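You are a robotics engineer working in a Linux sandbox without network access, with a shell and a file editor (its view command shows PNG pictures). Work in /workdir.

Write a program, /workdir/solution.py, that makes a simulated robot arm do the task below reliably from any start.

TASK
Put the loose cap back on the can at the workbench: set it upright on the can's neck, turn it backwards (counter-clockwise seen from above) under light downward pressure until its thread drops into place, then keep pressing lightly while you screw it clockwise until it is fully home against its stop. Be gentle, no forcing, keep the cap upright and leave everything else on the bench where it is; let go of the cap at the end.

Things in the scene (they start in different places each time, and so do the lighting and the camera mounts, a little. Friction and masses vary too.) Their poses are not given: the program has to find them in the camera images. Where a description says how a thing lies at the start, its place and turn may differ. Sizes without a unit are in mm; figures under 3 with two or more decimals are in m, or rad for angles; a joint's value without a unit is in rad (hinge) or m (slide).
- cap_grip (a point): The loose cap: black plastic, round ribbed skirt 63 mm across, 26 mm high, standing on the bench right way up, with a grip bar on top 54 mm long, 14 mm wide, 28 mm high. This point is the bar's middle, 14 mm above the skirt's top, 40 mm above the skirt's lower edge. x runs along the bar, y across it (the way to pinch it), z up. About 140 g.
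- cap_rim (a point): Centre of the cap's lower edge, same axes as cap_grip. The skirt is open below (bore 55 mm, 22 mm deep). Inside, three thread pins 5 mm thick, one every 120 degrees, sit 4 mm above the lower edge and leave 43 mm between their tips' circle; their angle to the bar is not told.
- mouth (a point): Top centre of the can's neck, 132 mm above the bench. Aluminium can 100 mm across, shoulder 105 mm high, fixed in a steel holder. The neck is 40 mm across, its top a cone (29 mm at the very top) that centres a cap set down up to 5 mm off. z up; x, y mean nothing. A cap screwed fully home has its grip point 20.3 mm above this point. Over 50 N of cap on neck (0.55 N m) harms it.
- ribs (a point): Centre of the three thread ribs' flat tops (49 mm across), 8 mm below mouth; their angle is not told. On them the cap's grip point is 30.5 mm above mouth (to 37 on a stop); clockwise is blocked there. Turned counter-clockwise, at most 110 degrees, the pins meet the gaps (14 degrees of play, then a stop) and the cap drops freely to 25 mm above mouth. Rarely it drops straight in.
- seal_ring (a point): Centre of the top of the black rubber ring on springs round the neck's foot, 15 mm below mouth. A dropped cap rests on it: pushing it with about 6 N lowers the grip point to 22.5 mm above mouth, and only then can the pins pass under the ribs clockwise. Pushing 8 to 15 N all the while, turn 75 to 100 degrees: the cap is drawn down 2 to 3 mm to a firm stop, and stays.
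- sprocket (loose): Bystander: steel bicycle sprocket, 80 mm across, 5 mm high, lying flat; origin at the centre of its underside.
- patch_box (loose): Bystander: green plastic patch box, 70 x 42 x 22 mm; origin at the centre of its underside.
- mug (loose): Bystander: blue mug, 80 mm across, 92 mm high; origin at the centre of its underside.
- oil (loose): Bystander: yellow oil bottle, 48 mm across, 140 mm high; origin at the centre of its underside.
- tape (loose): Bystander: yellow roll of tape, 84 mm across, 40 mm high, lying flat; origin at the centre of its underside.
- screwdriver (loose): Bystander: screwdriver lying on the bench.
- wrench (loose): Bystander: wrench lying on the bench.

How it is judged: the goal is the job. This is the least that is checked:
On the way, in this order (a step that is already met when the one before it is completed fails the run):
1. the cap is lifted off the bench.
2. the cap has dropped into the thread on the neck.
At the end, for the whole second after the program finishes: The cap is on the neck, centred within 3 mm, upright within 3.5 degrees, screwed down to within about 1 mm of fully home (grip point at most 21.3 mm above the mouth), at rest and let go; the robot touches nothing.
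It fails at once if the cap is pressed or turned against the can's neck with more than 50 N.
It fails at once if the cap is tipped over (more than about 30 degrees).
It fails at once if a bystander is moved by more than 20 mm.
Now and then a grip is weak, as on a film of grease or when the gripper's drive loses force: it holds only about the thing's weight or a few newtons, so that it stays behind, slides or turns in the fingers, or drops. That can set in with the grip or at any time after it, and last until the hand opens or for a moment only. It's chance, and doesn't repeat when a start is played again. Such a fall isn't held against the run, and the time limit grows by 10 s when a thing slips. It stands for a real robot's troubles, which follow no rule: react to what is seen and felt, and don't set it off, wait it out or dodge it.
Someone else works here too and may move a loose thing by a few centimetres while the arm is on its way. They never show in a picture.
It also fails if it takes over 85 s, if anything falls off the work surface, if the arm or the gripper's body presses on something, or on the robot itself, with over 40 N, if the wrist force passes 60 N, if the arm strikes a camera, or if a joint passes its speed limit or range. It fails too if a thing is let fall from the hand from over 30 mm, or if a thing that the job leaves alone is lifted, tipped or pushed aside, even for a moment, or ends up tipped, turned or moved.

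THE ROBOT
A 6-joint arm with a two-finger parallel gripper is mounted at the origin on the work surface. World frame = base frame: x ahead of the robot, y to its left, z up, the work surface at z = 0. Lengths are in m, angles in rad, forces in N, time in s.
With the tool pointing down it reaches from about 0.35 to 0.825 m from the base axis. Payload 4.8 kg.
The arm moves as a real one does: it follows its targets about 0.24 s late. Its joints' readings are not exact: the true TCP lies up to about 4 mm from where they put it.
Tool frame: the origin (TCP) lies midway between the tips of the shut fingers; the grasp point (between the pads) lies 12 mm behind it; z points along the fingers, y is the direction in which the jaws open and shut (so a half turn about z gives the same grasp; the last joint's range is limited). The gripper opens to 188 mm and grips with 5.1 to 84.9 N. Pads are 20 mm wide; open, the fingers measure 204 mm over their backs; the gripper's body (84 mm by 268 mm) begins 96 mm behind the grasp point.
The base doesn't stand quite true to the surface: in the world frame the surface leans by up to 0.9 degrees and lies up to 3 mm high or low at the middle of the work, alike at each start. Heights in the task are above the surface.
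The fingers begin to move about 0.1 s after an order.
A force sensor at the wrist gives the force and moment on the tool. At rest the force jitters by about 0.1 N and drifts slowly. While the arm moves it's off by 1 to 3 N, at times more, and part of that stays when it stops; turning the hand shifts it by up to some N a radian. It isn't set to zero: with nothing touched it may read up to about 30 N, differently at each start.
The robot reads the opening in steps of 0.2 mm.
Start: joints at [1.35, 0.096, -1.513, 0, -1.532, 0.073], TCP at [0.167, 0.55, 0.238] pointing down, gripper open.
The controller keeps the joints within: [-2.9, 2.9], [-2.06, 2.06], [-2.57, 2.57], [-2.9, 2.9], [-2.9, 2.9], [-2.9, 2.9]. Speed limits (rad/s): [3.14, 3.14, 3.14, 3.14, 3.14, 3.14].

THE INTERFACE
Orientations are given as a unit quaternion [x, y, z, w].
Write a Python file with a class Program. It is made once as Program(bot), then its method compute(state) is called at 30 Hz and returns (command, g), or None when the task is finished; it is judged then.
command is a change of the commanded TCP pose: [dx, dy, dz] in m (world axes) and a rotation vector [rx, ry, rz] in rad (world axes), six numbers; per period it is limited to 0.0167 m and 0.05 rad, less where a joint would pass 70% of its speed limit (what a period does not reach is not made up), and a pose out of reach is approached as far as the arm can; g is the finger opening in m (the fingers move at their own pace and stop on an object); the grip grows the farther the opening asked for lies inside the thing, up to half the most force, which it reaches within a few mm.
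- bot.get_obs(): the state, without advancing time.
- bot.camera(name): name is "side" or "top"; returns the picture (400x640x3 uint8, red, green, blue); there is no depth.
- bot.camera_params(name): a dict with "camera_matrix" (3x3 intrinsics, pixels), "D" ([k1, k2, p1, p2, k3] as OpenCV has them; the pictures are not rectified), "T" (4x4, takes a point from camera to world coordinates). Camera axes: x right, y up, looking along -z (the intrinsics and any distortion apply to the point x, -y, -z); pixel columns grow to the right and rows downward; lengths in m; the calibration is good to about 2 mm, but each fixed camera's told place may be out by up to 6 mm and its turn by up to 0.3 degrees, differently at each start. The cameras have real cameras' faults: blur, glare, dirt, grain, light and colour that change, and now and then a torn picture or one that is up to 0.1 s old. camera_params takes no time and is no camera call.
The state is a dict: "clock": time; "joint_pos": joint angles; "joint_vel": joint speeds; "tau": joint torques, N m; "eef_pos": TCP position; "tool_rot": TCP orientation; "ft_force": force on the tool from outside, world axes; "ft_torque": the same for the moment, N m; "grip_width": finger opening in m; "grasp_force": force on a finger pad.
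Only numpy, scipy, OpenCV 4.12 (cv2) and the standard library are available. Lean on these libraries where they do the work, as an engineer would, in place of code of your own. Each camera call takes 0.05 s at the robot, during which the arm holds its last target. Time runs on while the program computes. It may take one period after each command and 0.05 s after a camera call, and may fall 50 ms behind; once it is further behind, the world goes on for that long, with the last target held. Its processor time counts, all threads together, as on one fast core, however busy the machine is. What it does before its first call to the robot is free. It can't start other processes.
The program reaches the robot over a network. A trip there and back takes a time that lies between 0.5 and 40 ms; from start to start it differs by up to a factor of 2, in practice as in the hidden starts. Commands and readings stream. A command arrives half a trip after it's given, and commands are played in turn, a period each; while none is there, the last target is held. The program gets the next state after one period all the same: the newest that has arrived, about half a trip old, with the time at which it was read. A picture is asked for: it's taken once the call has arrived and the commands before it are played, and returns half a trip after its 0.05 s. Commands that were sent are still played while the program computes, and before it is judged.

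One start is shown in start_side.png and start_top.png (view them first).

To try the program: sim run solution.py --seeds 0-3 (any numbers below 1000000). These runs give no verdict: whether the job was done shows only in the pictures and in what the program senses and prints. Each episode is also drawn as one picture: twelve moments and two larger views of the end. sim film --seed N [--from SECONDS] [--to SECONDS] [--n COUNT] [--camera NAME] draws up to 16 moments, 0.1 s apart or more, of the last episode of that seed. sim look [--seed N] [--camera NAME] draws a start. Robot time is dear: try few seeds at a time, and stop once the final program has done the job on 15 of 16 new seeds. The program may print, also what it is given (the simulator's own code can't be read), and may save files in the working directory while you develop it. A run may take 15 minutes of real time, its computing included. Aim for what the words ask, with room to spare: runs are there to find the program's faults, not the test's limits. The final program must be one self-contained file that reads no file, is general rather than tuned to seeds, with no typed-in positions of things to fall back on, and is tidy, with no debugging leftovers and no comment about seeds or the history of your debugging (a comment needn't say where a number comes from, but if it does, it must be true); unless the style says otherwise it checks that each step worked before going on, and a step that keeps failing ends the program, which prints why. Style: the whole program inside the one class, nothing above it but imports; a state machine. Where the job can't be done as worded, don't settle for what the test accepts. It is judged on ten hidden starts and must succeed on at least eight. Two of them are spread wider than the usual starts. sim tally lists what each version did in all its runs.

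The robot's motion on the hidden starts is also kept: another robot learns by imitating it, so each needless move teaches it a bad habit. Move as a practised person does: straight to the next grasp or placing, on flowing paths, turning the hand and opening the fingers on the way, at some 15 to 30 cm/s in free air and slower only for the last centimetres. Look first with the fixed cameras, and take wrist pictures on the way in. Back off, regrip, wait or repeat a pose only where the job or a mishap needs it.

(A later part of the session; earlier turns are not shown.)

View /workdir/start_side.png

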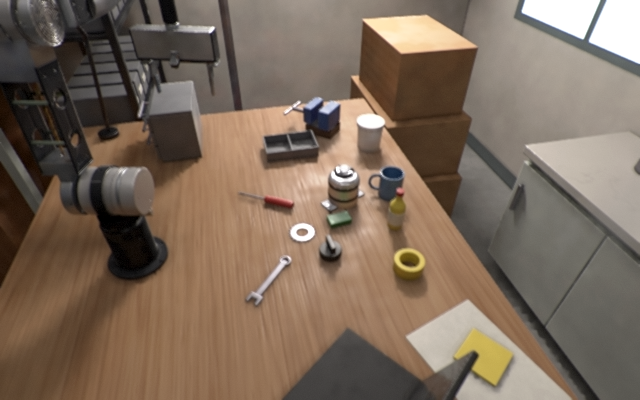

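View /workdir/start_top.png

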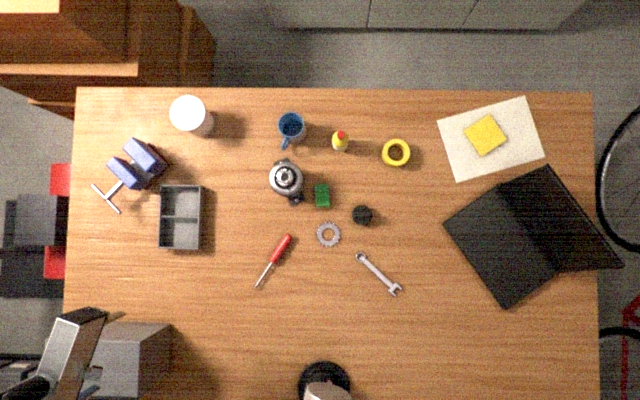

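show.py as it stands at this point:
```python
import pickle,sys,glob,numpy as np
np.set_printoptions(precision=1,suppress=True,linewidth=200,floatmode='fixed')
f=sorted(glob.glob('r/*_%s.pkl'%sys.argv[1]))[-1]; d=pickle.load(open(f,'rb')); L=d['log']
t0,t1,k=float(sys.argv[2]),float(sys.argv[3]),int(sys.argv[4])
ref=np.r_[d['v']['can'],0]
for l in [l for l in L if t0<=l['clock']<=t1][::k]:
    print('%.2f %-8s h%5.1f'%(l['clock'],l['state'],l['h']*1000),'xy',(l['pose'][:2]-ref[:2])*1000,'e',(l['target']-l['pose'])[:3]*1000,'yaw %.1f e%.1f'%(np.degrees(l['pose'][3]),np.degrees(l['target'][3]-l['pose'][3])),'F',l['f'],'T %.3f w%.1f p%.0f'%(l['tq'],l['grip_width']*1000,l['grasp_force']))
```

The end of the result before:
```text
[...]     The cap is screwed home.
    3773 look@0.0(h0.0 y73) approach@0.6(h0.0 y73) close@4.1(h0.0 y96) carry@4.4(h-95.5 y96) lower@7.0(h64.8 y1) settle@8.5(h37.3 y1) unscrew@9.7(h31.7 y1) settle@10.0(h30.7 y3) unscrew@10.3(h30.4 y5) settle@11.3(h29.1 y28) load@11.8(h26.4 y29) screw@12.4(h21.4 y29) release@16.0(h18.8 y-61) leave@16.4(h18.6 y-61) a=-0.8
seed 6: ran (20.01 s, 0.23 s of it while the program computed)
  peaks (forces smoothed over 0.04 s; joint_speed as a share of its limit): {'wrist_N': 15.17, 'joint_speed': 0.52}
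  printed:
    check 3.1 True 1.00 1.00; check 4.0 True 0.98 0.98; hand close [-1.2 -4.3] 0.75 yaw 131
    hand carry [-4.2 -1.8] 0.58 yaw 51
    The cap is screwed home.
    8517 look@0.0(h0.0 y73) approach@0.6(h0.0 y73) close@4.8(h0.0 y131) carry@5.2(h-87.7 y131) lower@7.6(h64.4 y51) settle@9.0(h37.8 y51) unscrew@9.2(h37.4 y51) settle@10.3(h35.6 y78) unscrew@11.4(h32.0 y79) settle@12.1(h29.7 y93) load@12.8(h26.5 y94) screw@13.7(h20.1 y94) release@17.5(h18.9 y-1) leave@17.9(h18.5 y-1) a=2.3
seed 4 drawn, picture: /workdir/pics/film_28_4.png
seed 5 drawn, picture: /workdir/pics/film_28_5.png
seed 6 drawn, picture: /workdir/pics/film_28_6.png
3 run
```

```bash
cd /workdir; sed -i "s/'T %.3f w%.1f p%.0f'%(l\['tq'\]/'T %.3f tau %.3f w%.1f p%.0f'%(l['ft_torque'][2],l['tq']/" show.py; python3 show.py 18847 8.7 12.6 3; python3 show.py 18847 16.2 17.7 1; python3 show.py 3773 8.3 15.6 4;  python3 show.py 3773 15.6 17 2; python3 show.py 8517 12 18.4 4
```

View /workdir/pics/film_28_5.png

```text
8.72 lower    h 39.8 xy [-4.6 -0.0] e [-0.0  0.2 -3.2] yaw 30.6 e-0.1 F [ 0.6 -0.2 -0.1] T -0.210 tau 0.052 w13.9 p22
8.82 lower    h 38.5 xy [-4.6 -0.0] e [-0.0  0.2 -3.0] yaw 30.6 e-0.1 F [ 0.3 -0.4 -0.1] T -0.199 tau 0.051 w13.9 p22
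8.93 lower    h 37.6 xy [-4.8 -0.2] e [ 0.2  0.3 -3.2] yaw 30.6 e-0.1 F [ 0.0 -0.4  1.5] T -0.200 tau 0.040 w13.9 p22
9.03 lower    h 36.5 xy [-5.8 -0.3] e [ 1.2  0.4 -3.2] yaw 30.6 e-0.1 F [ 0.1 -0.2  1.2] T -0.212 tau 0.044 w13.9 p22
9.12 lower    h 35.3 xy [-6.7 -0.6] e [ 2.0  0.7 -3.1] yaw 30.6 e-0.1 F [-0.1 -0.9  1.9] T -0.215 tau 0.047 w13.9 p22
9.22 lower    h 34.2 xy [-5.9 -0.5] e [ 1.2  0.6 -3.1] yaw 30.6 e-0.1 F [-0.2 -0.8  2.5] T -0.215 tau 0.023 w13.9 p22
9.32 lower    h 33.2 xy [-5.2 -0.5] e [ 0.6  0.6 -2.8] yaw 30.6 e-0.1 F [ 0.0 -1.3  3.0] T -0.227 tau 0.027 w13.9 p22
9.43 let_go   h 32.7 xy [-4.8 -0.4] e [-0.1  0.0  3.1] yaw 30.6 e0.0 F [-0.6 -1.2  5.5] T -0.237 tau 0.023 w13.9 p23
9.53 let_go   h 32.3 xy [-4.8 -0.1] e [-0.1 -0.3  3.4] yaw 30.6 e-0.0 F [-0.3 -0.5  4.9] T -0.219 tau -0.111 w15.6 p1
9.62 let_go   h 32.3 xy [-4.8  0.3] e [-0.1 -0.6  3.4] yaw 30.7 e-0.1 F [ 0.3 -0.7  2.0] T -0.206 tau -0.153 w33.3 p0
9.72 feel     h 32.0 xy [-5.1 -0.2] e [ 0.2 -0.1  3.1] yaw 30.7 e-0.1 F [ 0.5 -0.3  1.0] T -0.196 tau -0.144 w39.2 p0
9.82 feel     h 31.9 xy [-5.8 -0.3] e [ 1.0 -0.1  2.2] yaw 30.7 e-0.1 F [ 0.5 -0.5  1.3] T -0.203 tau -0.145 w39.9 p0
9.93 feel     h 32.1 xy [-5.9 -0.2] e [ 1.0 -0.1  1.0] yaw 30.7 e-0.1 F [ 0.4 -0.1  2.0] T -0.192 tau -0.144 w40.1 p0
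10.03 feel     h 32.2 xy [-5.8 -0.3] e [ 1.0 -0.1 -0.1] yaw 30.7 e-0.2 F [ 0.3 -0.3  2.0] T -0.199 tau -0.130 w40.1 p0
10.12 feel     h 32.1 xy [-5.9 -0.3] e [ 1.0 -0.0 -1.0] yaw 30.7 e-0.1 F [ 0.2 -0.3  1.4] T -0.190 tau -0.145 w40.1 p0
10.22 feel     h 32.0 xy [-6.0 -0.1] e [ 1.1 -0.2 -1.8] yaw 30.7 e-0.1 F [ 0.1 -0.1  1.3] T -0.199 tau -0.134 w40.1 p0
10.32 feel     h 32.0 xy [-5.1  0.0] e [ 0.2 -0.4 -2.9] yaw 30.7 e-0.1 F [ 0.1 -0.4  1.6] T -0.206 tau -0.142 w40.1 p0
10.43 feel     h 32.1 xy [-4.1  0.2] e [-0.7 -0.6 -4.0] yaw 30.7 e-0.1 F [ 0.2 -0.2  1.4] T -0.205 tau -0.147 w40.1 p0
10.53 feel     h 31.8 xy [-3.6  0.4] e [-1.3 -0.7 -4.7] yaw 30.7 e-0.1 F [ 0.2 -0.4  1.8] T -0.202 tau -0.138 w40.1 p0
10.62 feel     h 30.4 xy [-4.0  0.3] e [-0.8 -0.7 -4.3] yaw 30.7 e-0.1 F [-0.0 -0.3  1.3] T -0.200 tau -0.128 w40.1 p0
10.72 feel     h 29.2 xy [-4.3  0.2] e [-0.5 -0.6 -4.1] yaw 30.7 e-0.2 F [-0.1 -0.4  1.4] T -0.209 tau -0.126 w40.1 p0
10.82 feel     h 28.2 xy [-4.5  0.2] e [-0.4 -0.6 -4.1] yaw 30.7 e-0.2 F [ 0.1 -0.4  1.2] T -0.193 tau -0.118 w40.1 p0
10.93 feel     h 27.3 xy [-4.6  0.2] e [-0.3 -0.6 -4.2] yaw 30.7 e-0.2 F [ 0.0 -0.1  1.7] T -0.197 tau -0.101 w40.1 p0
11.03 feel     h 25.5 xy [-4.8  0.2] e [-0.1 -0.5 -3.4] yaw 30.7 e-0.2 F [0.3 0.3 1.6] T -0.201 tau -0.095 w40.1 p0
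11.12 feel     h 24.1 xy [-4.8 -0.2] e [-0.0 -0.2 -3.0] yaw 30.7 e-0.1 F [ 0.3 -0.2  1.7] T -0.211 tau -0.079 w40.1 p0
11.22 feel     h 22.9 xy [-4.9 -0.4] e [ 0.0 -0.0 -2.8] yaw 30.7 e-0.1 F [ 0.0 -0.0  2.1] T -0.207 tau -0.059 w40.1 p1
11.32 feel     h 22.3 xy [-4.9 -0.4] e [-0.0 -0.0 -3.2] yaw 30.7 e-0.1 F [-0.4  0.4  3.6] T -0.203 tau -0.050 w40.1 p1
11.43 regrip   h 21.3 xy [-4.9 -0.4] e [-0.0 -0.0 -0.7] yaw 30.7 e-0.1 F [-0.8  0.5  4.7] T -0.209 tau -0.026 w40.1 p2
11.53 regrip   h 20.6 xy [-4.9 -0.2] e [-0.0 -0.1 -0.0] yaw 30.7 e-0.2 F [-0.7  0.8  5.0] T -0.196 tau 0.000 w38.2 p2
11.62 regrip   h 20.8 xy [-4.0 -0.2] e [-0.9 -0.2 -0.2] yaw 30.8 e-0.2 F [ 0.2 -1.1  5.4] T -0.198 tau 0.116 w19.6 p3
11.72 load     h 22.6 xy [-3.7 -1.4] e [-1.1  0.9 -0.7] yaw 30.6 e0.0 F [ 0.9 -2.8  5.0] T -0.381 tau -0.098 w14.6 p42
11.82 load     h 22.7 xy [-3.7 -1.4] e [-1.1  0.9 -2.0] yaw 30.5 e0.0 F [ 0.9 -2.5  5.8] T -0.344 tau -0.247 w14.6 p42
11.93 load     h 22.6 xy [-3.8 -1.4] e [-1.0  0.8 -2.5] yaw 30.6 e0.0 F [ 1.1 -2.4  6.6] T -0.346 tau -0.318 w14.6 p42
12.03 load     h 21.7 xy [-3.7 -1.4] e [-1.0  0.8 -2.0] yaw 30.6 e0.0 F [ 1.1 -2.4  7.1] T -0.361 tau -0.327 w14.6 p42
12.12 load     h 21.2 xy [-3.7 -1.4] e [-1.0  0.7 -1.9] yaw 30.6 e0.0 F [ 0.9 -2.1  7.8] T -0.360 tau -0.334 w14.6 p42
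12.22 screw    h 20.8 xy [-3.7 -1.4] e [-1.0  0.8 -1.8] yaw 30.6 e-0.2 F [ 0.7 -2.1  8.1] T -0.360 tau -0.337 w14.6 p43
12.32 screw    h 20.5 xy [-3.7 -1.4] e [-1.1  0.9 -1.8] yaw 30.6 e-2.2 F [ 0.9 -2.0  8.6] T -0.363 tau -0.228 w14.6 p43
12.43 screw    h 20.2 xy [-3.7 -1.4] e [-1.1  1.0 -1.7] yaw 30.3 e-4.5 F [ 0.7 -1.9  8.9] T -0.247 tau 0.109 w14.6 p42
12.53 screw    h 20.0 xy [-3.6 -1.3] e [-1.3  0.9 -1.8] yaw 29.1 e-5.9 F [ 0.9 -2.2  8.9] T -0.206 tau 0.141 w14.1 p43
16.23 screw    h 18.6 xy [-1.7  3.1] e [-2.0 -1.1  0.4] yaw -65.5 e-5.2 F [ 0.8  1.1 14.1] T 0.305 tau 0.395 w13.7 p46
16.26 screw    h 18.6 xy [-1.7  3.2] e [-2.0 -1.1  0.4] yaw -66.0 e-5.2 F [ 1.2  1.0 14.1] T 0.313 tau 0.389 w13.7 p46
16.29 screw    h 18.6 xy [-1.6  3.2] e [-2.1 -1.2  0.4] yaw -66.5 e-5.2 F [ 1.1  0.6 14.0] T 0.318 tau 0.395 w13.7 p46
16.32 screw    h 18.6 xy [-1.6  3.2] e [-2.1 -1.2  0.4] yaw -67.1 e-5.2 F [ 1.0  0.6 14.0] T 0.308 tau 0.391 w13.7 p46
16.36 screw    h 18.6 xy [-1.5  3.3] e [-2.1 -1.2  0.4] yaw -67.6 e-5.2 F [ 1.2  0.9 14.0] T 0.311 tau 0.394 w13.7 p46
16.39 screw    h 18.6 xy [-1.5  3.3] e [-2.1 -1.3  0.4] yaw -68.1 e-5.2 F [ 1.3  1.0 14.2] T 0.301 tau 0.378 w13.7 p46
16.43 screw    h 18.6 xy [-1.4  3.3] e [-2.2 -1.3  0.4] yaw -68.7 e-5.2 F [ 1.3  1.0 14.4] T 0.303 tau 0.382 w13.7 p46
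16.46 screw    h 18.6 xy [-1.4  3.4] e [-2.2 -1.3  0.4] yaw -69.2 e-5.2 F [ 1.3  0.9 14.3] T 0.299 tau 0.391 w13.7 p46
16.49 screw    h 18.6 xy [-1.4  3.4] e [-2.2 -1.3  0.4] yaw -69.7 e-5.2 F [ 1.3  0.8 14.4] T 0.315 tau 0.396 w13.7 p46
16.52 screw    h 18.6 xy [-1.3  3.4] e [-2.3 -1.4  0.4] yaw -70.2 e-5.2 F [ 1.5  0.7 14.5] T 0.358 tau 0.443 w13.7 p46
16.56 screw    h 18.6 xy [-1.3  3.5] e [-2.3 -1.5  0.4] yaw -70.7 e-5.2 F [ 1.5  0.7 14.2] T 0.420 tau 0.502 w13.7 p46
16.59 screw    h 18.6 xy [-1.2  3.7] e [-2.3 -1.6  0.4] yaw -71.2 e-5.3 F [ 1.7  0.4 13.9] T 0.428 tau 0.538 w13.7 p46
16.62 screw    h 18.6 xy [-1.1  3.9] e [-2.4 -1.8  0.4] yaw -71.7 e-5.3 F [ 2.4  0.2 13.8] T 0.455 tau 0.537 w13.7 p46
16.66 screw    h 18.6 xy [-1.0  4.1] e [-2.7 -2.1  0.4] yaw -72.2 e0.0 F [ 2.7  0.4 13.7] T 0.474 tau 0.562 w13.7 p46
16.69 release  h 18.6 xy [-0.9  4.3] e [-2.8 -2.3  1.5] yaw -72.7 e0.5 F [ 3.0  0.4 13.5] T 0.473 tau 0.582 w13.7 p46
16.73 release  h 18.6 xy [-0.9  4.5] e [-2.8 -2.5  3.8] yaw -73.3 e1.0 F [ 3.2  0.6 13.1] T 0.426 tau 0.495 w13.7 p47
16.76 release  h 18.6 xy [-0.9  4.6] e [-2.9 -2.6  5.0] yaw -73.5 e1.3 F [ 3.2  0.9 12.8] T 0.478 tau 0.556 w13.7 p47
16.79 release  h 18.6 xy [-0.9  4.6] e [-2.9 -2.6  5.0] yaw -73.5 e1.3 F [ 3.0  0.8 13.0] T 0.472 tau 0.283 w13.7 p47
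16.82 release  h 18.6 xy [-0.9  4.6] e [-2.9 -2.6  5.0] yaw -73.5 e1.2 F [ 2.6  0.6 12.7] T 0.402 tau 0.064 w13.7 p47
16.86 release  h 18.6 xy [-0.9  4.6] e [-2.8 -2.6  5.0] yaw -73.2 e1.0 F [ 3.0  0.5 11.6] T 0.296 tau -0.022 w13.7 p46
16.89 release  h 18.7 xy [-0.9  4.6] e [-2.8 -2.6  4.9] yaw -73.0 e0.8 F [ 3.5  0.5 10.0] T 0.181 tau -0.097 w13.7 p46
16.93 release  h 18.9 xy [-1.0  4.6] e [-2.8 -2.6  4.7] yaw -72.9 e0.6 F [3.6 1.0 9.3] T 0.129 tau -0.146 w13.7 p46
16.96 release  h 19.1 xy [-1.0  4.6] e [-2.8 -2.6  4.5] yaw -72.8 e0.6 F [3.6 1.3 9.5] T 0.118 tau -0.151 w13.7 p46
16.99 release  h 19.4 xy [-0.6  4.7] e [-3.1 -2.7  4.2] yaw -72.8 e0.5 F [4.7 1.7 9.1] T 0.125 tau -0.150 w15.4 p4
17.02 release  h 19.7 xy [-0.4  4.8] e [-3.3 -2.8  4.0] yaw -72.6 e0.4 F [5.9 2.0 8.0] T 0.140 tau -0.145 w20.5 p3
17.06 leave    h 19.7 xy [-0.5  4.8] e [-3.2 -2.8  4.5] yaw -72.5 e0.2 F [5.4 1.8 7.4] T 0.137 tau -0.145 w27.0 p3
17.09 leave    h 19.7 xy [-0.5  4.8] e [-3.2 -2.8  5.6] yaw -72.3 e0.1 F [5.2 1.9 7.1] T 0.138 tau -0.144 w34.2 p3
17.12 leave    h 19.7 xy [-0.8  4.7] e [-2.9 -2.7  7.5] yaw -72.3 e0.0 F [4.7 1.7 6.9] T 0.131 tau -0.140 w42.0 p2
17.16 leave    h 19.7 xy [-1.1  4.7] e [-2.7 -2.7 10.2] yaw -72.2 e-0.1 F [4.0 1.5 6.9] T 0.141 tau -0.139 w47.1 p3
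17.19 leave    h 19.7 xy [-1.3  4.6] e [-2.4 -2.6 13.8] yaw -72.1 e-0.1 F [4.1 1.5 6.7] T 0.137 tau -0.135 w49.6 p2
17.23 leave    h 19.8 xy [-1.7  4.5] e [-2.0 -2.5 18.3] yaw -72.1 e-0.2 F [4.3 1.1 5.6] T 0.132 tau -0.149 w50.6 p2
17.26 leave    h 19.9 xy [-2.7  4.3] e [-1.0 -2.3 23.4] yaw -72.0 e-0.2 F [3.8 0.6 4.0] T 0.128 tau -0.126 w51.3 p1
17.29 leave    h 20.1 xy [-4.4  4.0] e [ 0.6 -2.0 29.1] yaw -72.0 e-0.2 F [2.0 0.4 2.3] T 0.118 tau -0.144 w51.7 p0
17.32 leave    h 20.8 xy [-5.7  3.6] e [ 1.9 -1.6 34.6] yaw -72.0 e-0.2 F [1.1 0.7 1.2] T 0.125 tau -0.148 w51.9 p0
17.36 leave    h 22.4 xy [-6.6  3.2] e [ 2.9 -1.3 39.4] yaw -72.0 e-0.2 F [1.2 0.9 0.8] T 0.118 tau -0.150 w51.9 p0
17.39 leave    h 24.7 xy [-7.2  2.9] e [ 3.4 -0.9 43.3] yaw -72.0 e-0.2 F [1.0 0.4 1.0] T 0.106 tau -0.159 w51.9 p0
17.43 leave    h 27.8 xy [-7.1  2.7] e [ 3.4 -0.7 46.1] yaw -72.1 e-0.2 F [1.0 0.1 0.5] T 0.123 tau -0.138 w51.9 p0
17.46 leave    h 31.9 xy [-6.7  2.4] e [ 2.9 -0.4 47.3] yaw -72.1 e-0.1 F [ 1.2 -0.4 -0.4] T 0.111 tau -0.142 w51.9 p0
17.49 leave    h 36.8 xy [-6.1  2.1] e [ 2.3 -0.1 46.8] yaw -72.1 e-0.1 F [ 1.6 -0.2  0.1] T 0.117 tau -0.134 w51.9 p0
17.52 leave    h 42.4 xy [-5.4  1.8] e [ 1.6  0.2 44.9] yaw -72.2 e-0.1 F [1.1 1.1 0.8] T 0.110 tau -0.140 w51.9 p0
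17.56 leave    h 48.2 xy [-4.7  1.4] e [ 0.9  0.6 41.8] yaw -72.2 e-0.0 F [0.8 1.5 1.5] T 0.110 tau -0.152 w51.9 p0
17.59 leave    h 54.0 xy [-4.0  0.9] e [ 0.2  1.1 37.8] yaw -72.3 e0.0 F [1.3 1.1 1.8] T 0.123 tau -0.136 w51.9 p0
17.62 leave    h 59.8 xy [-3.4  0.3] e [-0.3  1.7 33.2] yaw -72.3 e0.1 F [1.2 0.1 1.7] T 0.118 tau -0.139 w51.9 p0
17.66 leave    h 65.2 xy [-3.0 -0.3] e [-0.8  2.3 28.3] yaw -72.4 e0.1 F [ 1.8 -0.3  1.8] T 0.116 tau -0.147 w51.9 p0
17.69 leave    h 70.2 xy [-2.8 -0.8] e [-1.0  2.8 23.4] yaw -72.4 e0.1 F [ 2.3 -0.4  2.2] T 0.105 tau -0.134 w51.9 p0
8.32 lower    h 38.6 xy [-0.6  1.6] e [ 0.2  0.6 -2.8] yaw 0.7 e-0.0 F [0.4 0.3 0.5] T 0.297 tau 0.147 w13.7 p42
8.45 lower    h 37.7 xy [-0.6  1.5] e [ 0.2  0.6 -3.3] yaw 0.7 e-0.1 F [0.4 0.7 2.9] T 0.307 tau 0.150 w13.7 p42
8.58 settle   h 35.7 xy [-0.2  1.2] e [-0.2  1.0 -1.4] yaw 0.7 e-0.1 F [ 1.3 -0.1  0.2] T 0.311 tau 0.153 w13.7 p42
8.72 settle   h 34.8 xy [-0.4  1.0] e [-0.0  1.1 -1.0] yaw 0.7 e-0.1 F [ 1.3 -1.2  0.7] T 0.310 tau 0.167 w13.7 p42
8.85 settle   h 34.2 xy [-0.5  1.0] e [ 0.0  1.1 -1.0] yaw 0.7 e-0.1 F [ 0.9 -1.7  1.2] T 0.307 tau 0.164 w13.7 p42
8.98 settle   h 33.8 xy [-0.3  1.1] e [-0.1  1.0 -1.1] yaw 0.8 e-0.1 F [ 0.9 -2.4  1.3] T 0.315 tau 0.178 w13.7 p42
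9.12 settle   h 33.5 xy [-0.3  1.1] e [-0.1  0.8 -1.3] yaw 0.8 e-0.1 F [ 0.9 -2.7  2.2] T 0.297 tau 0.133 w13.7 p42
9.25 settle   h 33.0 xy [-0.5  1.0] e [ 0.1  0.8 -1.0] yaw 0.8 e-0.2 F [ 0.8 -2.5  2.7] T 0.309 tau 0.124 w13.7 p42
9.38 settle   h 32.4 xy [-0.8  0.9] e [ 0.4  0.9 -0.7] yaw 0.8 e-0.2 F [ 0.4 -2.2  3.3] T 0.296 tau 0.166 w13.7 p42
9.52 settle   h 32.0 xy [-0.9  0.9] e [ 0.6  0.9 -0.5] yaw 0.8 e-0.1 F [-0.3 -2.5  3.0] T 0.297 tau 0.126 w13.7 p42
9.65 settle   h 31.8 xy [-1.0  0.8] e [ 0.6  1.0 -0.5] yaw 0.8 e-0.1 F [-0.4 -2.3  3.8] T 0.299 tau 0.076 w13.7 p42
9.78 unscrew  h 31.7 xy [-1.0  0.8] e [ 0.6  1.0 -0.5] yaw 0.8 e2.2 F [-0.4 -2.2  4.2] T 0.284 tau -0.099 w13.7 p42
9.92 unscrew  h 31.4 xy [-1.2  0.7] e [ 0.8  1.1 -0.3] yaw 1.6 e6.1 F [-0.8 -2.4  3.7] T 0.288 tau -0.173 w13.7 p42
10.05 settle   h 30.6 xy [-1.7  0.6] e [ 1.2  0.8 -0.3] yaw 4.1 e0.2 F [-1.4 -4.8  1.8] T 0.319 tau -0.168 w13.7 p42
10.18 settle   h 30.5 xy [-1.6  0.6] e [ 1.0  0.4 -0.7] yaw 5.2 e-0.8 F [-1.0 -4.5  2.5] T 0.344 tau -0.124 w13.7 p42
10.32 settle   h 30.4 xy [-1.6  0.6] e [ 0.9  0.0 -0.6] yaw 5.0 e-0.7 F [-1.2 -4.7  3.6] T 0.357 tau 0.150 w13.7 p42
10.45 unscrew  h 30.3 xy [-1.6  0.6] e [ 0.8 -0.2 -0.6] yaw 5.0 e1.6 F [-1.1 -4.6  4.7] T 0.353 tau 0.143 w13.7 p42
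10.58 unscrew  h 30.3 xy [-1.6  0.6] e [ 0.8 -0.5 -0.6] yaw 5.4 e5.9 F [-1.3 -4.9  5.2] T 0.295 tau -0.210 w13.7 p42
10.72 unscrew  h 30.3 xy [-1.7  0.5] e [ 0.7 -0.8 -0.5] yaw 8.0 e8.1 F [-1.7 -4.9  5.3] T 0.328 tau -0.228 w13.7 p42
10.85 unscrew  h 30.3 xy [-1.9  0.5] e [ 0.8 -1.0 -0.5] yaw 11.8 e9.0 F [-1.4 -4.3  6.2] T 0.365 tau -0.227 w13.7 p42
10.98 unscrew  h 30.1 xy [-2.1  0.4] e [ 0.9 -1.1 -0.3] yaw 16.2 e9.4 F [-1.3 -3.8  6.4] T 0.401 tau -0.245 w13.7 p42
11.12 unscrew  h 30.0 xy [-2.4  0.2] e [ 1.1 -1.1 -0.3] yaw 20.8 e9.5 F [-0.8 -3.9  6.9] T 0.461 tau -0.247 w13.7 p42
11.25 unscrew  h 29.4 xy [-1.9  0.1] e [ 0.5 -1.3 -0.1] yaw 25.6 e9.5 F [-1.3 -4.4  3.2] T 0.561 tau -0.179 w13.7 p42
11.38 settle   h 28.8 xy [-1.8 -0.0] e [ 0.3 -1.5 -0.8] yaw 29.9 e-1.5 F [-1.1 -4.1  0.7] T 0.608 tau -0.158 w13.7 p42
11.52 settle   h 28.5 xy [-0.9 -0.1] e [-0.6 -1.5 -2.0] yaw 30.7 e-2.3 F [-1.1 -3.4  1.8] T 0.636 tau 0.161 w13.7 p42
11.65 settle   h 27.4 xy [-1.4 -0.3] e [-0.0 -1.4 -2.0] yaw 29.7 e-1.2 F [-0.5 -2.6  2.0] T 0.669 tau 0.210 w13.7 p42
11.78 load     h 26.1 xy [-1.6 -0.4] e [ 0.1 -1.3 -2.1] yaw 29.0 e-0.6 F [-1.4 -2.3  0.9] T 0.655 tau 0.178 w13.7 p42
11.92 load     h 25.0 xy [-1.5 -0.4] e [-0.1 -1.3 -2.6] yaw 28.8 e-0.3 F [-0.8 -2.2  2.3] T 0.674 tau 0.215 w13.7 p42
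12.05 load     h 24.3 xy [-1.4 -0.4] e [-0.1 -1.3 -2.9] yaw 28.6 e-0.2 F [-0.5 -1.4  4.7] T 0.653 tau 0.185 w13.7 p42
12.18 load     h 23.1 xy [-1.4 -0.5] e [-0.1 -1.2 -2.3] yaw 28.6 e-0.1 F [-0.4 -1.4  6.4] T 0.661 tau 0.203 w13.7 p42
12.32 load     h 22.1 xy [-1.4 -0.5] e [-0.1 -1.2 -1.8] yaw 28.5 e-0.1 F [-0.5 -1.0  7.1] T 0.674 tau 0.207 w13.7 p42
12.45 screw    h 21.4 xy [-1.4 -0.5] e [-0.1 -1.2 -1.6] yaw 28.5 e-0.3 F [-0.3 -1.0  8.0] T 0.667 tau 0.217 w13.7 p42
12.58 screw    h 21.0 xy [-1.4 -0.5] e [-0.1 -1.2 -1.6] yaw 28.5 e-3.1 F [-0.6 -1.0  8.4] T 0.710 tau 0.263 w13.7 p42
12.72 screw    h 20.6 xy [-1.3 -0.5] e [-0.2 -1.2 -1.5] yaw 27.4 e-5.5 F [-0.5 -0.9  8.9] T 0.711 tau 0.282 w13.7 p42
12.85 screw    h 20.3 xy [-1.0 -0.6] e [-0.5 -1.2 -1.5] yaw 25.0 e-7.1 F [ 0.0 -0.5  9.4] T 0.701 tau 0.305 w13.7 p42
12.98 screw    h 20.0 xy [-0.8 -0.7] e [-0.7 -1.1 -1.6] yaw 21.8 e-8.5 F [-0.3 -0.9  9.2] T 0.665 tau 0.295 w13.7 p42
13.12 screw    h 19.8 xy [-0.7 -0.8] e [-0.8 -1.1 -1.6] yaw 17.9 e-9.9 F [ 0.2 -0.5  9.4] T 0.637 tau 0.307 w13.7 p42
13.25 screw    h 19.5 xy [-0.6 -0.7] e [-0.9 -1.3 -1.7] yaw 13.3 e-11.0 F [-0.2 -0.6  9.6] T 0.586 tau 0.303 w13.7 p42
13.38 screw    h 19.3 xy [-0.5 -0.6] e [-1.0 -1.3 -1.6] yaw 8.0 e-11.5 F [-0.1 -0.0 10.3] T 0.525 tau 0.308 w13.7 p42
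13.52 screw    h 19.1 xy [-0.5 -0.7] e [-1.0 -1.3 -1.4] yaw 2.5 e-11.7 F [ 0.2 -0.3 10.8] T 0.448 tau 0.317 w13.7 p42
13.65 screw    h 18.9 xy [-0.5 -0.9] e [-1.0 -1.2 -1.4] yaw -3.2 e-11.8 F [ 0.2 -0.0 10.6] T 0.381 tau 0.321 w13.7 p42
13.78 screw    h 18.9 xy [-0.5 -0.9] e [-1.0 -1.2 -1.5] yaw -8.9 e-11.8 F [ 0.9 -0.2 11.2] T 0.289 tau 0.307 w13.7 p42
13.92 screw    h 18.9 xy [-0.5 -1.0] e [-1.1 -1.1 -1.5] yaw -14.6 e-11.8 F [ 0.5  0.3 11.6] T 0.233 tau 0.322 w13.7 p42
14.05 screw    h 18.9 xy [-0.5 -1.2] e [-1.0 -0.9 -1.5] yaw -20.4 e-11.0 F [ 0.9  0.2 11.1] T 0.156 tau 0.320 w13.7 p42
14.18 screw    h 18.9 xy [-0.5 -1.4] e [-1.0 -0.8 -1.6] yaw -25.8 e-9.3 F [ 0.1  0.7 11.7] T 0.052 tau 0.313 w13.7 p42
14.32 screw    h 18.9 xy [-0.6 -1.5] e [-1.0 -0.7 -1.7] yaw -30.6 e-7.5 F [ 1.0  0.1 11.0] T -0.006 tau 0.313 w13.7 p42
14.45 screw    h 18.9 xy [-0.7 -1.6] e [-0.9 -0.6 -1.7] yaw -34.5 e-5.9 F [ 0.9  0.1 11.3] T -0.051 tau 0.308 w13.7 p42
14.58 screw    h 18.9 xy [-0.7 -1.7] e [-0.9 -0.5 -1.7] yaw -37.5 e-5.0 F [ 0.6  0.0 11.7] T -0.096 tau 0.320 w13.7 p42
14.72 screw    h 18.9 xy [-0.7 -1.7] e [-0.9 -0.5 -1.7] yaw -40.1 e-4.6 F [ 0.6  0.1 12.2] T -0.100 tau 0.340 w13.7 p42
14.85 screw    h 18.9 xy [-0.7 -1.8] e [-0.9 -0.4 -1.7] yaw -42.3 e-4.4 F [ 0.4  0.0 13.8] T -0.110 tau 0.363 w13.7 p42
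14.98 screw    h 18.9 xy [-0.7 -1.9] e [-0.9 -0.3 -1.7] yaw -44.5 e-4.4 F [ 0.7  0.3 13.9] T -0.143 tau 0.364 w13.7 p42
15.12 screw    h 18.8 xy [-0.8 -2.0] e [-0.9 -0.3 -1.7] yaw -46.7 e-4.3 F [ 0.4  0.7 13.8] T -0.157 tau 0.389 w13.7 p42
15.25 screw    h 18.9 xy [-0.8 -2.0] e [-0.9 -0.2 -1.7] yaw -48.9 e-4.3 F [-0.3  0.2 14.5] T -0.177 tau 0.390 w13.7 p42
15.38 screw    h 18.9 xy [-0.8 -2.1] e [-0.9 -0.1 -1.7] yaw -51.0 e-4.3 F [ 0.6  0.2 14.0] T -0.218 tau 0.383 w13.7 p42
15.52 screw    h 18.8 xy [-0.8 -2.2] e [-0.8 -0.1 -1.7] yaw -53.1 e-4.3 F [ 0.1  0.3 14.4] T -0.243 tau 0.395 w13.7 p42
15.62 screw    h 18.8 xy [-0.8 -2.2] e [-0.8 -0.1 -1.7] yaw -54.7 e-4.3 F [ 0.4  0.5 14.5] T -0.252 tau 0.399 w13.7 p42
15.68 screw    h 18.9 xy [-0.8 -2.2] e [-0.9 -0.0 -1.6] yaw -55.8 e-4.3 F [ 0.6 -0.2 14.9] T -0.259 tau 0.401 w13.7 p42
15.75 screw    h 18.8 xy [-0.8 -2.3] e [-0.8  0.0 -1.6] yaw -56.9 e-4.3 F [ 0.3  0.2 15.0] T -0.264 tau 0.413 w13.7 p42
15.82 screw    h 18.8 xy [-0.8 -2.3] e [-0.9  0.0 -1.5] yaw -57.9 e-4.3 F [ 0.7 -0.0 15.2] T -0.275 tau 0.402 w13.7 p42
15.88 screw    h 18.8 xy [-0.9 -2.3] e [-0.8 -0.0 -1.4] yaw -59.0 e-4.4 F [ 0.6  0.1 15.4] T -0.218 tau 0.494 w13.7 p42
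15.95 screw    h 18.8 xy [-1.1 -2.1] e [-0.6 -0.2 -1.3] yaw -60.0 e-4.4 F [-0.9  0.2 15.5] T -0.164 tau 0.548 w13.7 p42
16.02 release  h 18.8 xy [-1.2 -2.0] e [-0.5 -0.3  0.4] yaw -60.9 e0.5 F [-1.9  0.3 16.6] T -0.019 tau 0.767 w13.7 p43
16.08 release  h 18.8 xy [-1.2 -1.7] e [-0.5 -0.5  5.0] yaw -61.6 e1.1 F [-2.4  0.5 16.7] T 0.060 tau 0.874 w13.7 p43
16.15 release  h 18.8 xy [-1.1 -1.6] e [-0.5 -0.6  5.0] yaw -61.7 e1.2 F [-1.6 -0.3 15.7] T 0.015 tau 0.346 w13.7 p43
16.22 release  h 18.8 xy [-1.2 -1.6] e [-0.5 -0.6  5.0] yaw -61.4 e1.0 F [ 0.3 -0.8 14.3] T -0.105 tau 0.186 w13.7 p43
16.28 release  h 18.9 xy [-1.2 -1.6] e [-0.5 -0.7  5.0] yaw -61.2 e0.7 F [ 0.2 -1.2 11.9] T -0.264 tau 0.072 w13.7 p42
16.35 release  h 18.1 xy [ 0.1 -1.1] e [-1.7 -1.1  5.9] yaw -61.6 e1.1 F [2.3 1.7 4.9] T -0.550 tau -0.169 w20.5 p3
16.42 leave    h 18.2 xy [-0.7  0.2] e [-0.9 -2.5  7.3] yaw -61.0 e0.5 F [-0.0 -1.1  6.0] T -0.521 tau -0.133 w34.2 p4
16.48 leave    h 18.8 xy [-1.2  1.5] e [-0.4 -3.7 11.3] yaw -60.6 e0.1 F [ 0.9 -1.2  2.9] T -0.538 tau -0.156 w47.1 p0
16.55 leave    h 19.5 xy [-2.2  1.3] e [ 0.6 -3.6 18.8] yaw -60.4 e-0.0 F [0.4 0.0 1.4] T -0.527 tau -0.133 w50.9 p0
16.62 leave    h 21.5 xy [-2.3  0.4] e [ 0.7 -2.7 27.9] yaw -60.4 e-0.1 F [ 0.5 -0.1  1.3] T -0.502 tau -0.151 w51.7 p0
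16.68 leave    h 24.8 xy [-2.4 -0.2] e [ 0.7 -2.0 37.2] yaw -60.4 e-0.1 F [ 0.4 -0.4  1.5] T -0.513 tau -0.135 w51.9 p0
16.75 leave    h 31.3 xy [-2.3 -1.0] e [ 0.7 -1.3 42.8] yaw -60.4 e-0.1 F [ 0.1 -0.4  1.5] T -0.517 tau -0.132 w51.9 p0
16.82 leave    h 40.3 xy [-2.0 -1.8] e [ 0.3 -0.5 43.6] yaw -60.4 e-0.0 F [-0.5 -0.3  2.1] T -0.499 tau -0.148 w51.9 p0
16.88 leave    h 50.8 xy [-1.7 -2.5] e [ 0.0  0.2 39.4] yaw -60.5 e-0.0 F [ 0.6 -0.5  1.3] T -0.517 tau -0.136 w51.9 p0
16.95 leave    h 61.6 xy [-1.5 -3.0] e [-0.2  0.7 31.6] yaw -60.5 e0.0 F [ 0.4 -1.0  2.4] T -0.519 tau -0.149 w51.9 p0
12.00 unscrew  h 31.7 xy [-0.2  0.5] e [-0.6  0.4 -0.7] yaw 88.2 e9.5 F [0.4 0.5 9.6] T 0.339 tau -0.203 w13.7 p42
12.13 settle   h 29.7 xy [-1.7  1.3] e [ 0.7 -0.4  0.6] yaw 92.9 e0.5 F [ 0.4  1.3 -1.7] T 0.430 tau -0.153 w13.7 p42
12.27 settle   h 29.6 xy [-1.7  1.4] e [ 0.8 -0.5 -0.7] yaw 95.8 e-2.5 F [ 0.4  0.9 -0.7] T 0.505 tau -0.002 w13.7 p42
12.40 settle   h 29.6 xy [-1.7  1.4] e [ 0.8 -0.5 -1.6] yaw 95.0 e-1.6 F [ 0.2  0.8 -0.1] T 0.456 tau 0.153 w13.7 p42
12.53 settle   h 28.9 xy [-1.6  1.4] e [ 0.7 -0.5 -1.8] yaw 94.2 e-0.8 F [ 0.1  0.6 -0.1] T 0.455 tau 0.141 w13.7 p42
12.67 settle   h 27.8 xy [-1.6  1.4] e [ 0.7 -0.5 -2.3] yaw 93.8 e-0.4 F [ 0.1 -0.1 -0.4] T 0.454 tau 0.137 w13.7 p42
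12.80 load     h 26.5 xy [-1.6  1.4] e [ 0.7 -0.5 -2.7] yaw 93.7 e-0.3 F [-0.4  0.1 -0.5] T 0.449 tau 0.146 w13.7 p42
12.93 load     h 25.2 xy [-1.5  1.4] e [ 0.6 -0.5 -2.9] yaw 93.6 e-0.2 F [-0.5  0.3  0.4] T 0.464 tau 0.152 w13.7 p42
13.07 load     h 24.3 xy [-1.5  1.4] e [ 0.6 -0.5 -3.4] yaw 93.6 e-0.2 F [-1.0  0.1  2.6] T 0.467 tau 0.168 w13.7 p42
13.20 load     h 23.0 xy [-1.5  1.3] e [ 0.6 -0.4 -3.0] yaw 93.5 e-0.2 F [-1.0  1.0  4.4] T 0.484 tau 0.173 w13.7 p42
13.33 load     h 21.7 xy [-1.5  1.3] e [ 0.6 -0.4 -2.4] yaw 93.5 e-0.2 F [-1.7  1.2  6.0] T 0.497 tau 0.193 w13.7 p42
13.47 load     h 20.9 xy [-1.5  1.3] e [ 0.5 -0.3 -2.1] yaw 93.5 e-0.1 F [-2.2  1.8  7.2] T 0.498 tau 0.185 w13.7 p42
13.60 load     h 20.3 xy [-1.5  1.3] e [ 0.4 -0.2 -2.0] yaw 93.5 e-0.1 F [-2.0  1.8  8.0] T 0.484 tau 0.188 w13.7 p42
13.73 screw    h 19.9 xy [-1.5  1.3] e [ 0.3 -0.2 -2.0] yaw 93.5 e-1.5 F [-2.0  1.6  8.1] T 0.489 tau 0.197 w13.7 p42
13.87 screw    h 19.5 xy [-1.4  1.2] e [ 0.1 -0.1 -2.0] yaw 93.1 e-4.5 F [-1.8  1.4  9.1] T 0.576 tau 0.308 w13.7 p42
14.00 screw    h 19.2 xy [-1.2  1.1] e [-0.2  0.0 -2.1] yaw 91.3 e-6.3 F [-1.3  0.8  8.6] T 0.561 tau 0.321 w13.7 p42
14.13 screw    h 18.9 xy [-1.2  1.1] e [-0.3  0.1 -1.9] yaw 88.5 e-7.7 F [-1.3  0.4 10.4] T 0.550 tau 0.346 w13.7 p42
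14.27 screw    h 18.8 xy [-1.0  1.2] e [-0.6  0.0 -1.9] yaw 85.0 e-9.0 F [-1.0  0.4 12.1] T 0.526 tau 0.360 w13.7 p42
14.40 screw    h 18.8 xy [-0.9  1.2] e [-0.9  0.0 -1.8] yaw 80.8 e-10.5 F [-1.1  0.2 13.9] T 0.494 tau 0.388 w13.7 p42
14.53 screw    h 18.8 xy [-0.7  1.0] e [-1.2  0.2 -1.8] yaw 76.0 e-11.3 F [-0.8  0.3 14.7] T 0.433 tau 0.395 w13.7 p42
14.67 screw    h 18.8 xy [-0.5  1.0] e [-1.5  0.4 -1.5] yaw 70.6 e-11.7 F [-0.4  0.5 15.4] T 0.375 tau 0.420 w13.7 p42
14.80 screw    h 18.8 xy [-0.4  0.9] e [-1.7  0.5 -1.1] yaw 65.0 e-11.8 F [-1.0  1.1 16.0] T 0.308 tau 0.433 w13.7 p42
14.93 screw    h 18.8 xy [-0.3  0.9] e [-1.8  0.6 -0.8] yaw 59.3 e-11.8 F [-1.4  1.5 16.3] T 0.242 tau 0.434 w13.7 p42
15.07 screw    h 18.8 xy [-0.3  0.9] e [-1.9  0.7 -0.4] yaw 53.5 e-11.8 F [-1.1  1.0 16.8] T 0.146 tau 0.431 w13.7 p42
15.20 screw    h 18.8 xy [-0.3  0.9] e [-2.1  0.9 -0.3] yaw 47.7 e-11.6 F [-0.7  1.9 15.7] T 0.062 tau 0.428 w13.7 p42
15.33 screw    h 18.8 xy [-0.2  0.8] e [-2.2  1.0 -0.2] yaw 42.1 e-10.4 F [-1.2  0.8 15.5] T -0.009 tau 0.427 w13.7 p42
15.47 screw    h 18.8 xy [-0.2  1.0] e [-2.2  0.9 -0.2] yaw 36.8 e-8.7 F [-1.1  1.4 14.8] T -0.096 tau 0.407 w13.7 p42
15.60 screw    h 18.8 xy [-0.1  1.0] e [-2.3  0.9 -0.1] yaw 32.4 e-6.9 F [-0.8  1.2 14.3] T -0.161 tau 0.396 w13.7 p42
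15.73 screw    h 18.8 xy [-0.0  0.9] e [-2.4  1.0 -0.2] yaw 28.8 e-5.5 F [-0.4  1.2 14.5] T -0.217 tau 0.386 w13.7 p42
15.87 screw    h 18.8 xy [0.1 0.9] e [-2.5  1.1 -0.2] yaw 25.9 e-4.8 F [-0.0 -0.4 13.7] T -0.240 tau 0.390 w13.7 p42
16.00 screw    h 18.8 xy [0.1 0.8] e [-2.5  1.2 -0.2] yaw 23.5 e-4.5 F [-0.3 -0.2 14.0] T -0.261 tau 0.376 w13.7 p42
16.13 screw    h 18.8 xy [0.1 0.8] e [-2.6  1.3 -0.2] yaw 21.3 e-4.4 F [-0.7 -0.0 14.1] T -0.301 tau 0.375 w13.7 p42
16.27 screw    h 18.8 xy [0.1 0.8] e [-2.6  1.3 -0.2] yaw 19.1 e-4.3 F [ 0.2 -0.5 13.6] T -0.333 tau 0.364 w13.7 p42
16.40 screw    h 18.8 xy [0.1 0.8] e [-2.6  1.3 -0.2] yaw 16.9 e-4.3 F [ 0.2 -0.5 13.5] T -0.347 tau 0.374 w13.7 p42
16.53 screw    h 18.9 xy [0.1 0.9] e [-2.6  1.3 -0.2] yaw 14.8 e-4.3 F [ 0.1 -0.4 13.3] T -0.371 tau 0.365 w13.7 p42
16.67 screw    h 18.9 xy [0.1 0.8] e [-2.6  1.4 -0.2] yaw 12.6 e-4.3 F [ 0.6 -0.8 13.0] T -0.393 tau 0.361 w13.7 p42
16.80 screw    h 18.9 xy [0.1 0.8] e [-2.6  1.4 -0.2] yaw 10.5 e-4.3 F [ 0.2 -1.0 12.7] T -0.415 tau 0.373 w13.7 p42
16.93 screw    h 18.9 xy [0.1 0.9] e [-2.6  1.5 -0.2] yaw 8.4 e-4.3 F [ 0.2 -0.6 13.3] T -0.446 tau 0.353 w13.7 p42
17.07 screw    h 18.8 xy [0.1 0.9] e [-2.6  1.5 -0.2] yaw 6.2 e-4.3 F [ 0.0 -1.3 12.6] T -0.469 tau 0.361 w13.7 p42
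17.20 screw    h 18.9 xy [0.1 0.9] e [-2.6  1.5 -0.2] yaw 4.1 e-4.3 F [ 0.0 -0.7 12.5] T -0.477 tau 0.359 w13.7 p42
17.33 screw    h 18.9 xy [0.1 0.9] e [-2.6  1.6 -0.2] yaw 1.9 e-4.3 F [-0.3 -0.5 12.3] T -0.495 tau 0.360 w13.7 p42
17.47 screw    h 18.9 xy [-0.1  1.1] e [-2.4  1.3 -0.2] yaw -0.1 e-0.0 F [-0.0 -0.3 12.2] T -0.351 tau 0.559 w13.7 p42
17.60 release  h 18.8 xy [-0.0  1.5] e [-2.5  0.8  5.0] yaw -1.4 e1.3 F [-0.5  0.7 12.3] T -0.249 tau 0.660 w13.7 p43
17.73 release  h 18.9 xy [-0.0  1.6] e [-2.5  0.7  5.0] yaw -1.1 e1.0 F [-0.2  1.2 11.9] T -0.457 tau 0.044 w13.7 p42
17.87 leave    h 18.5 xy [-1.5 -2.7] e [-1.0  5.0  5.9] yaw -1.3 e1.2 F [ 1.5 -2.4  4.8] T -0.691 tau -0.143 w27.0 p1
18.00 leave    h 18.8 xy [-1.9 -8.1] e [-0.6 10.5 15.0] yaw -0.9 e0.8 F [ 0.6 -4.6  5.5] T -0.713 tau -0.154 w49.6 p2
18.13 leave    h 22.2 xy [-4.3  0.2] e [ 1.8  2.1 33.4] yaw -0.5 e0.3 F [ 0.5 -1.1 -0.1] T -0.697 tau -0.142 w51.9 p0
18.27 leave    h 36.1 xy [-3.7  3.0] e [ 1.1 -0.6 43.3] yaw -0.1 e-0.0 F [ 0.6 -1.5 -0.0] T -0.695 tau -0.141 w51.9 p0
18.40 leave    h 56.5 xy [-2.8  3.3] e [ 0.2 -0.9 35.6] yaw -0.0 e-0.1 F [ 0.3 -0.7  1.4] T -0.693 tau -0.141 w51.9 p0
```

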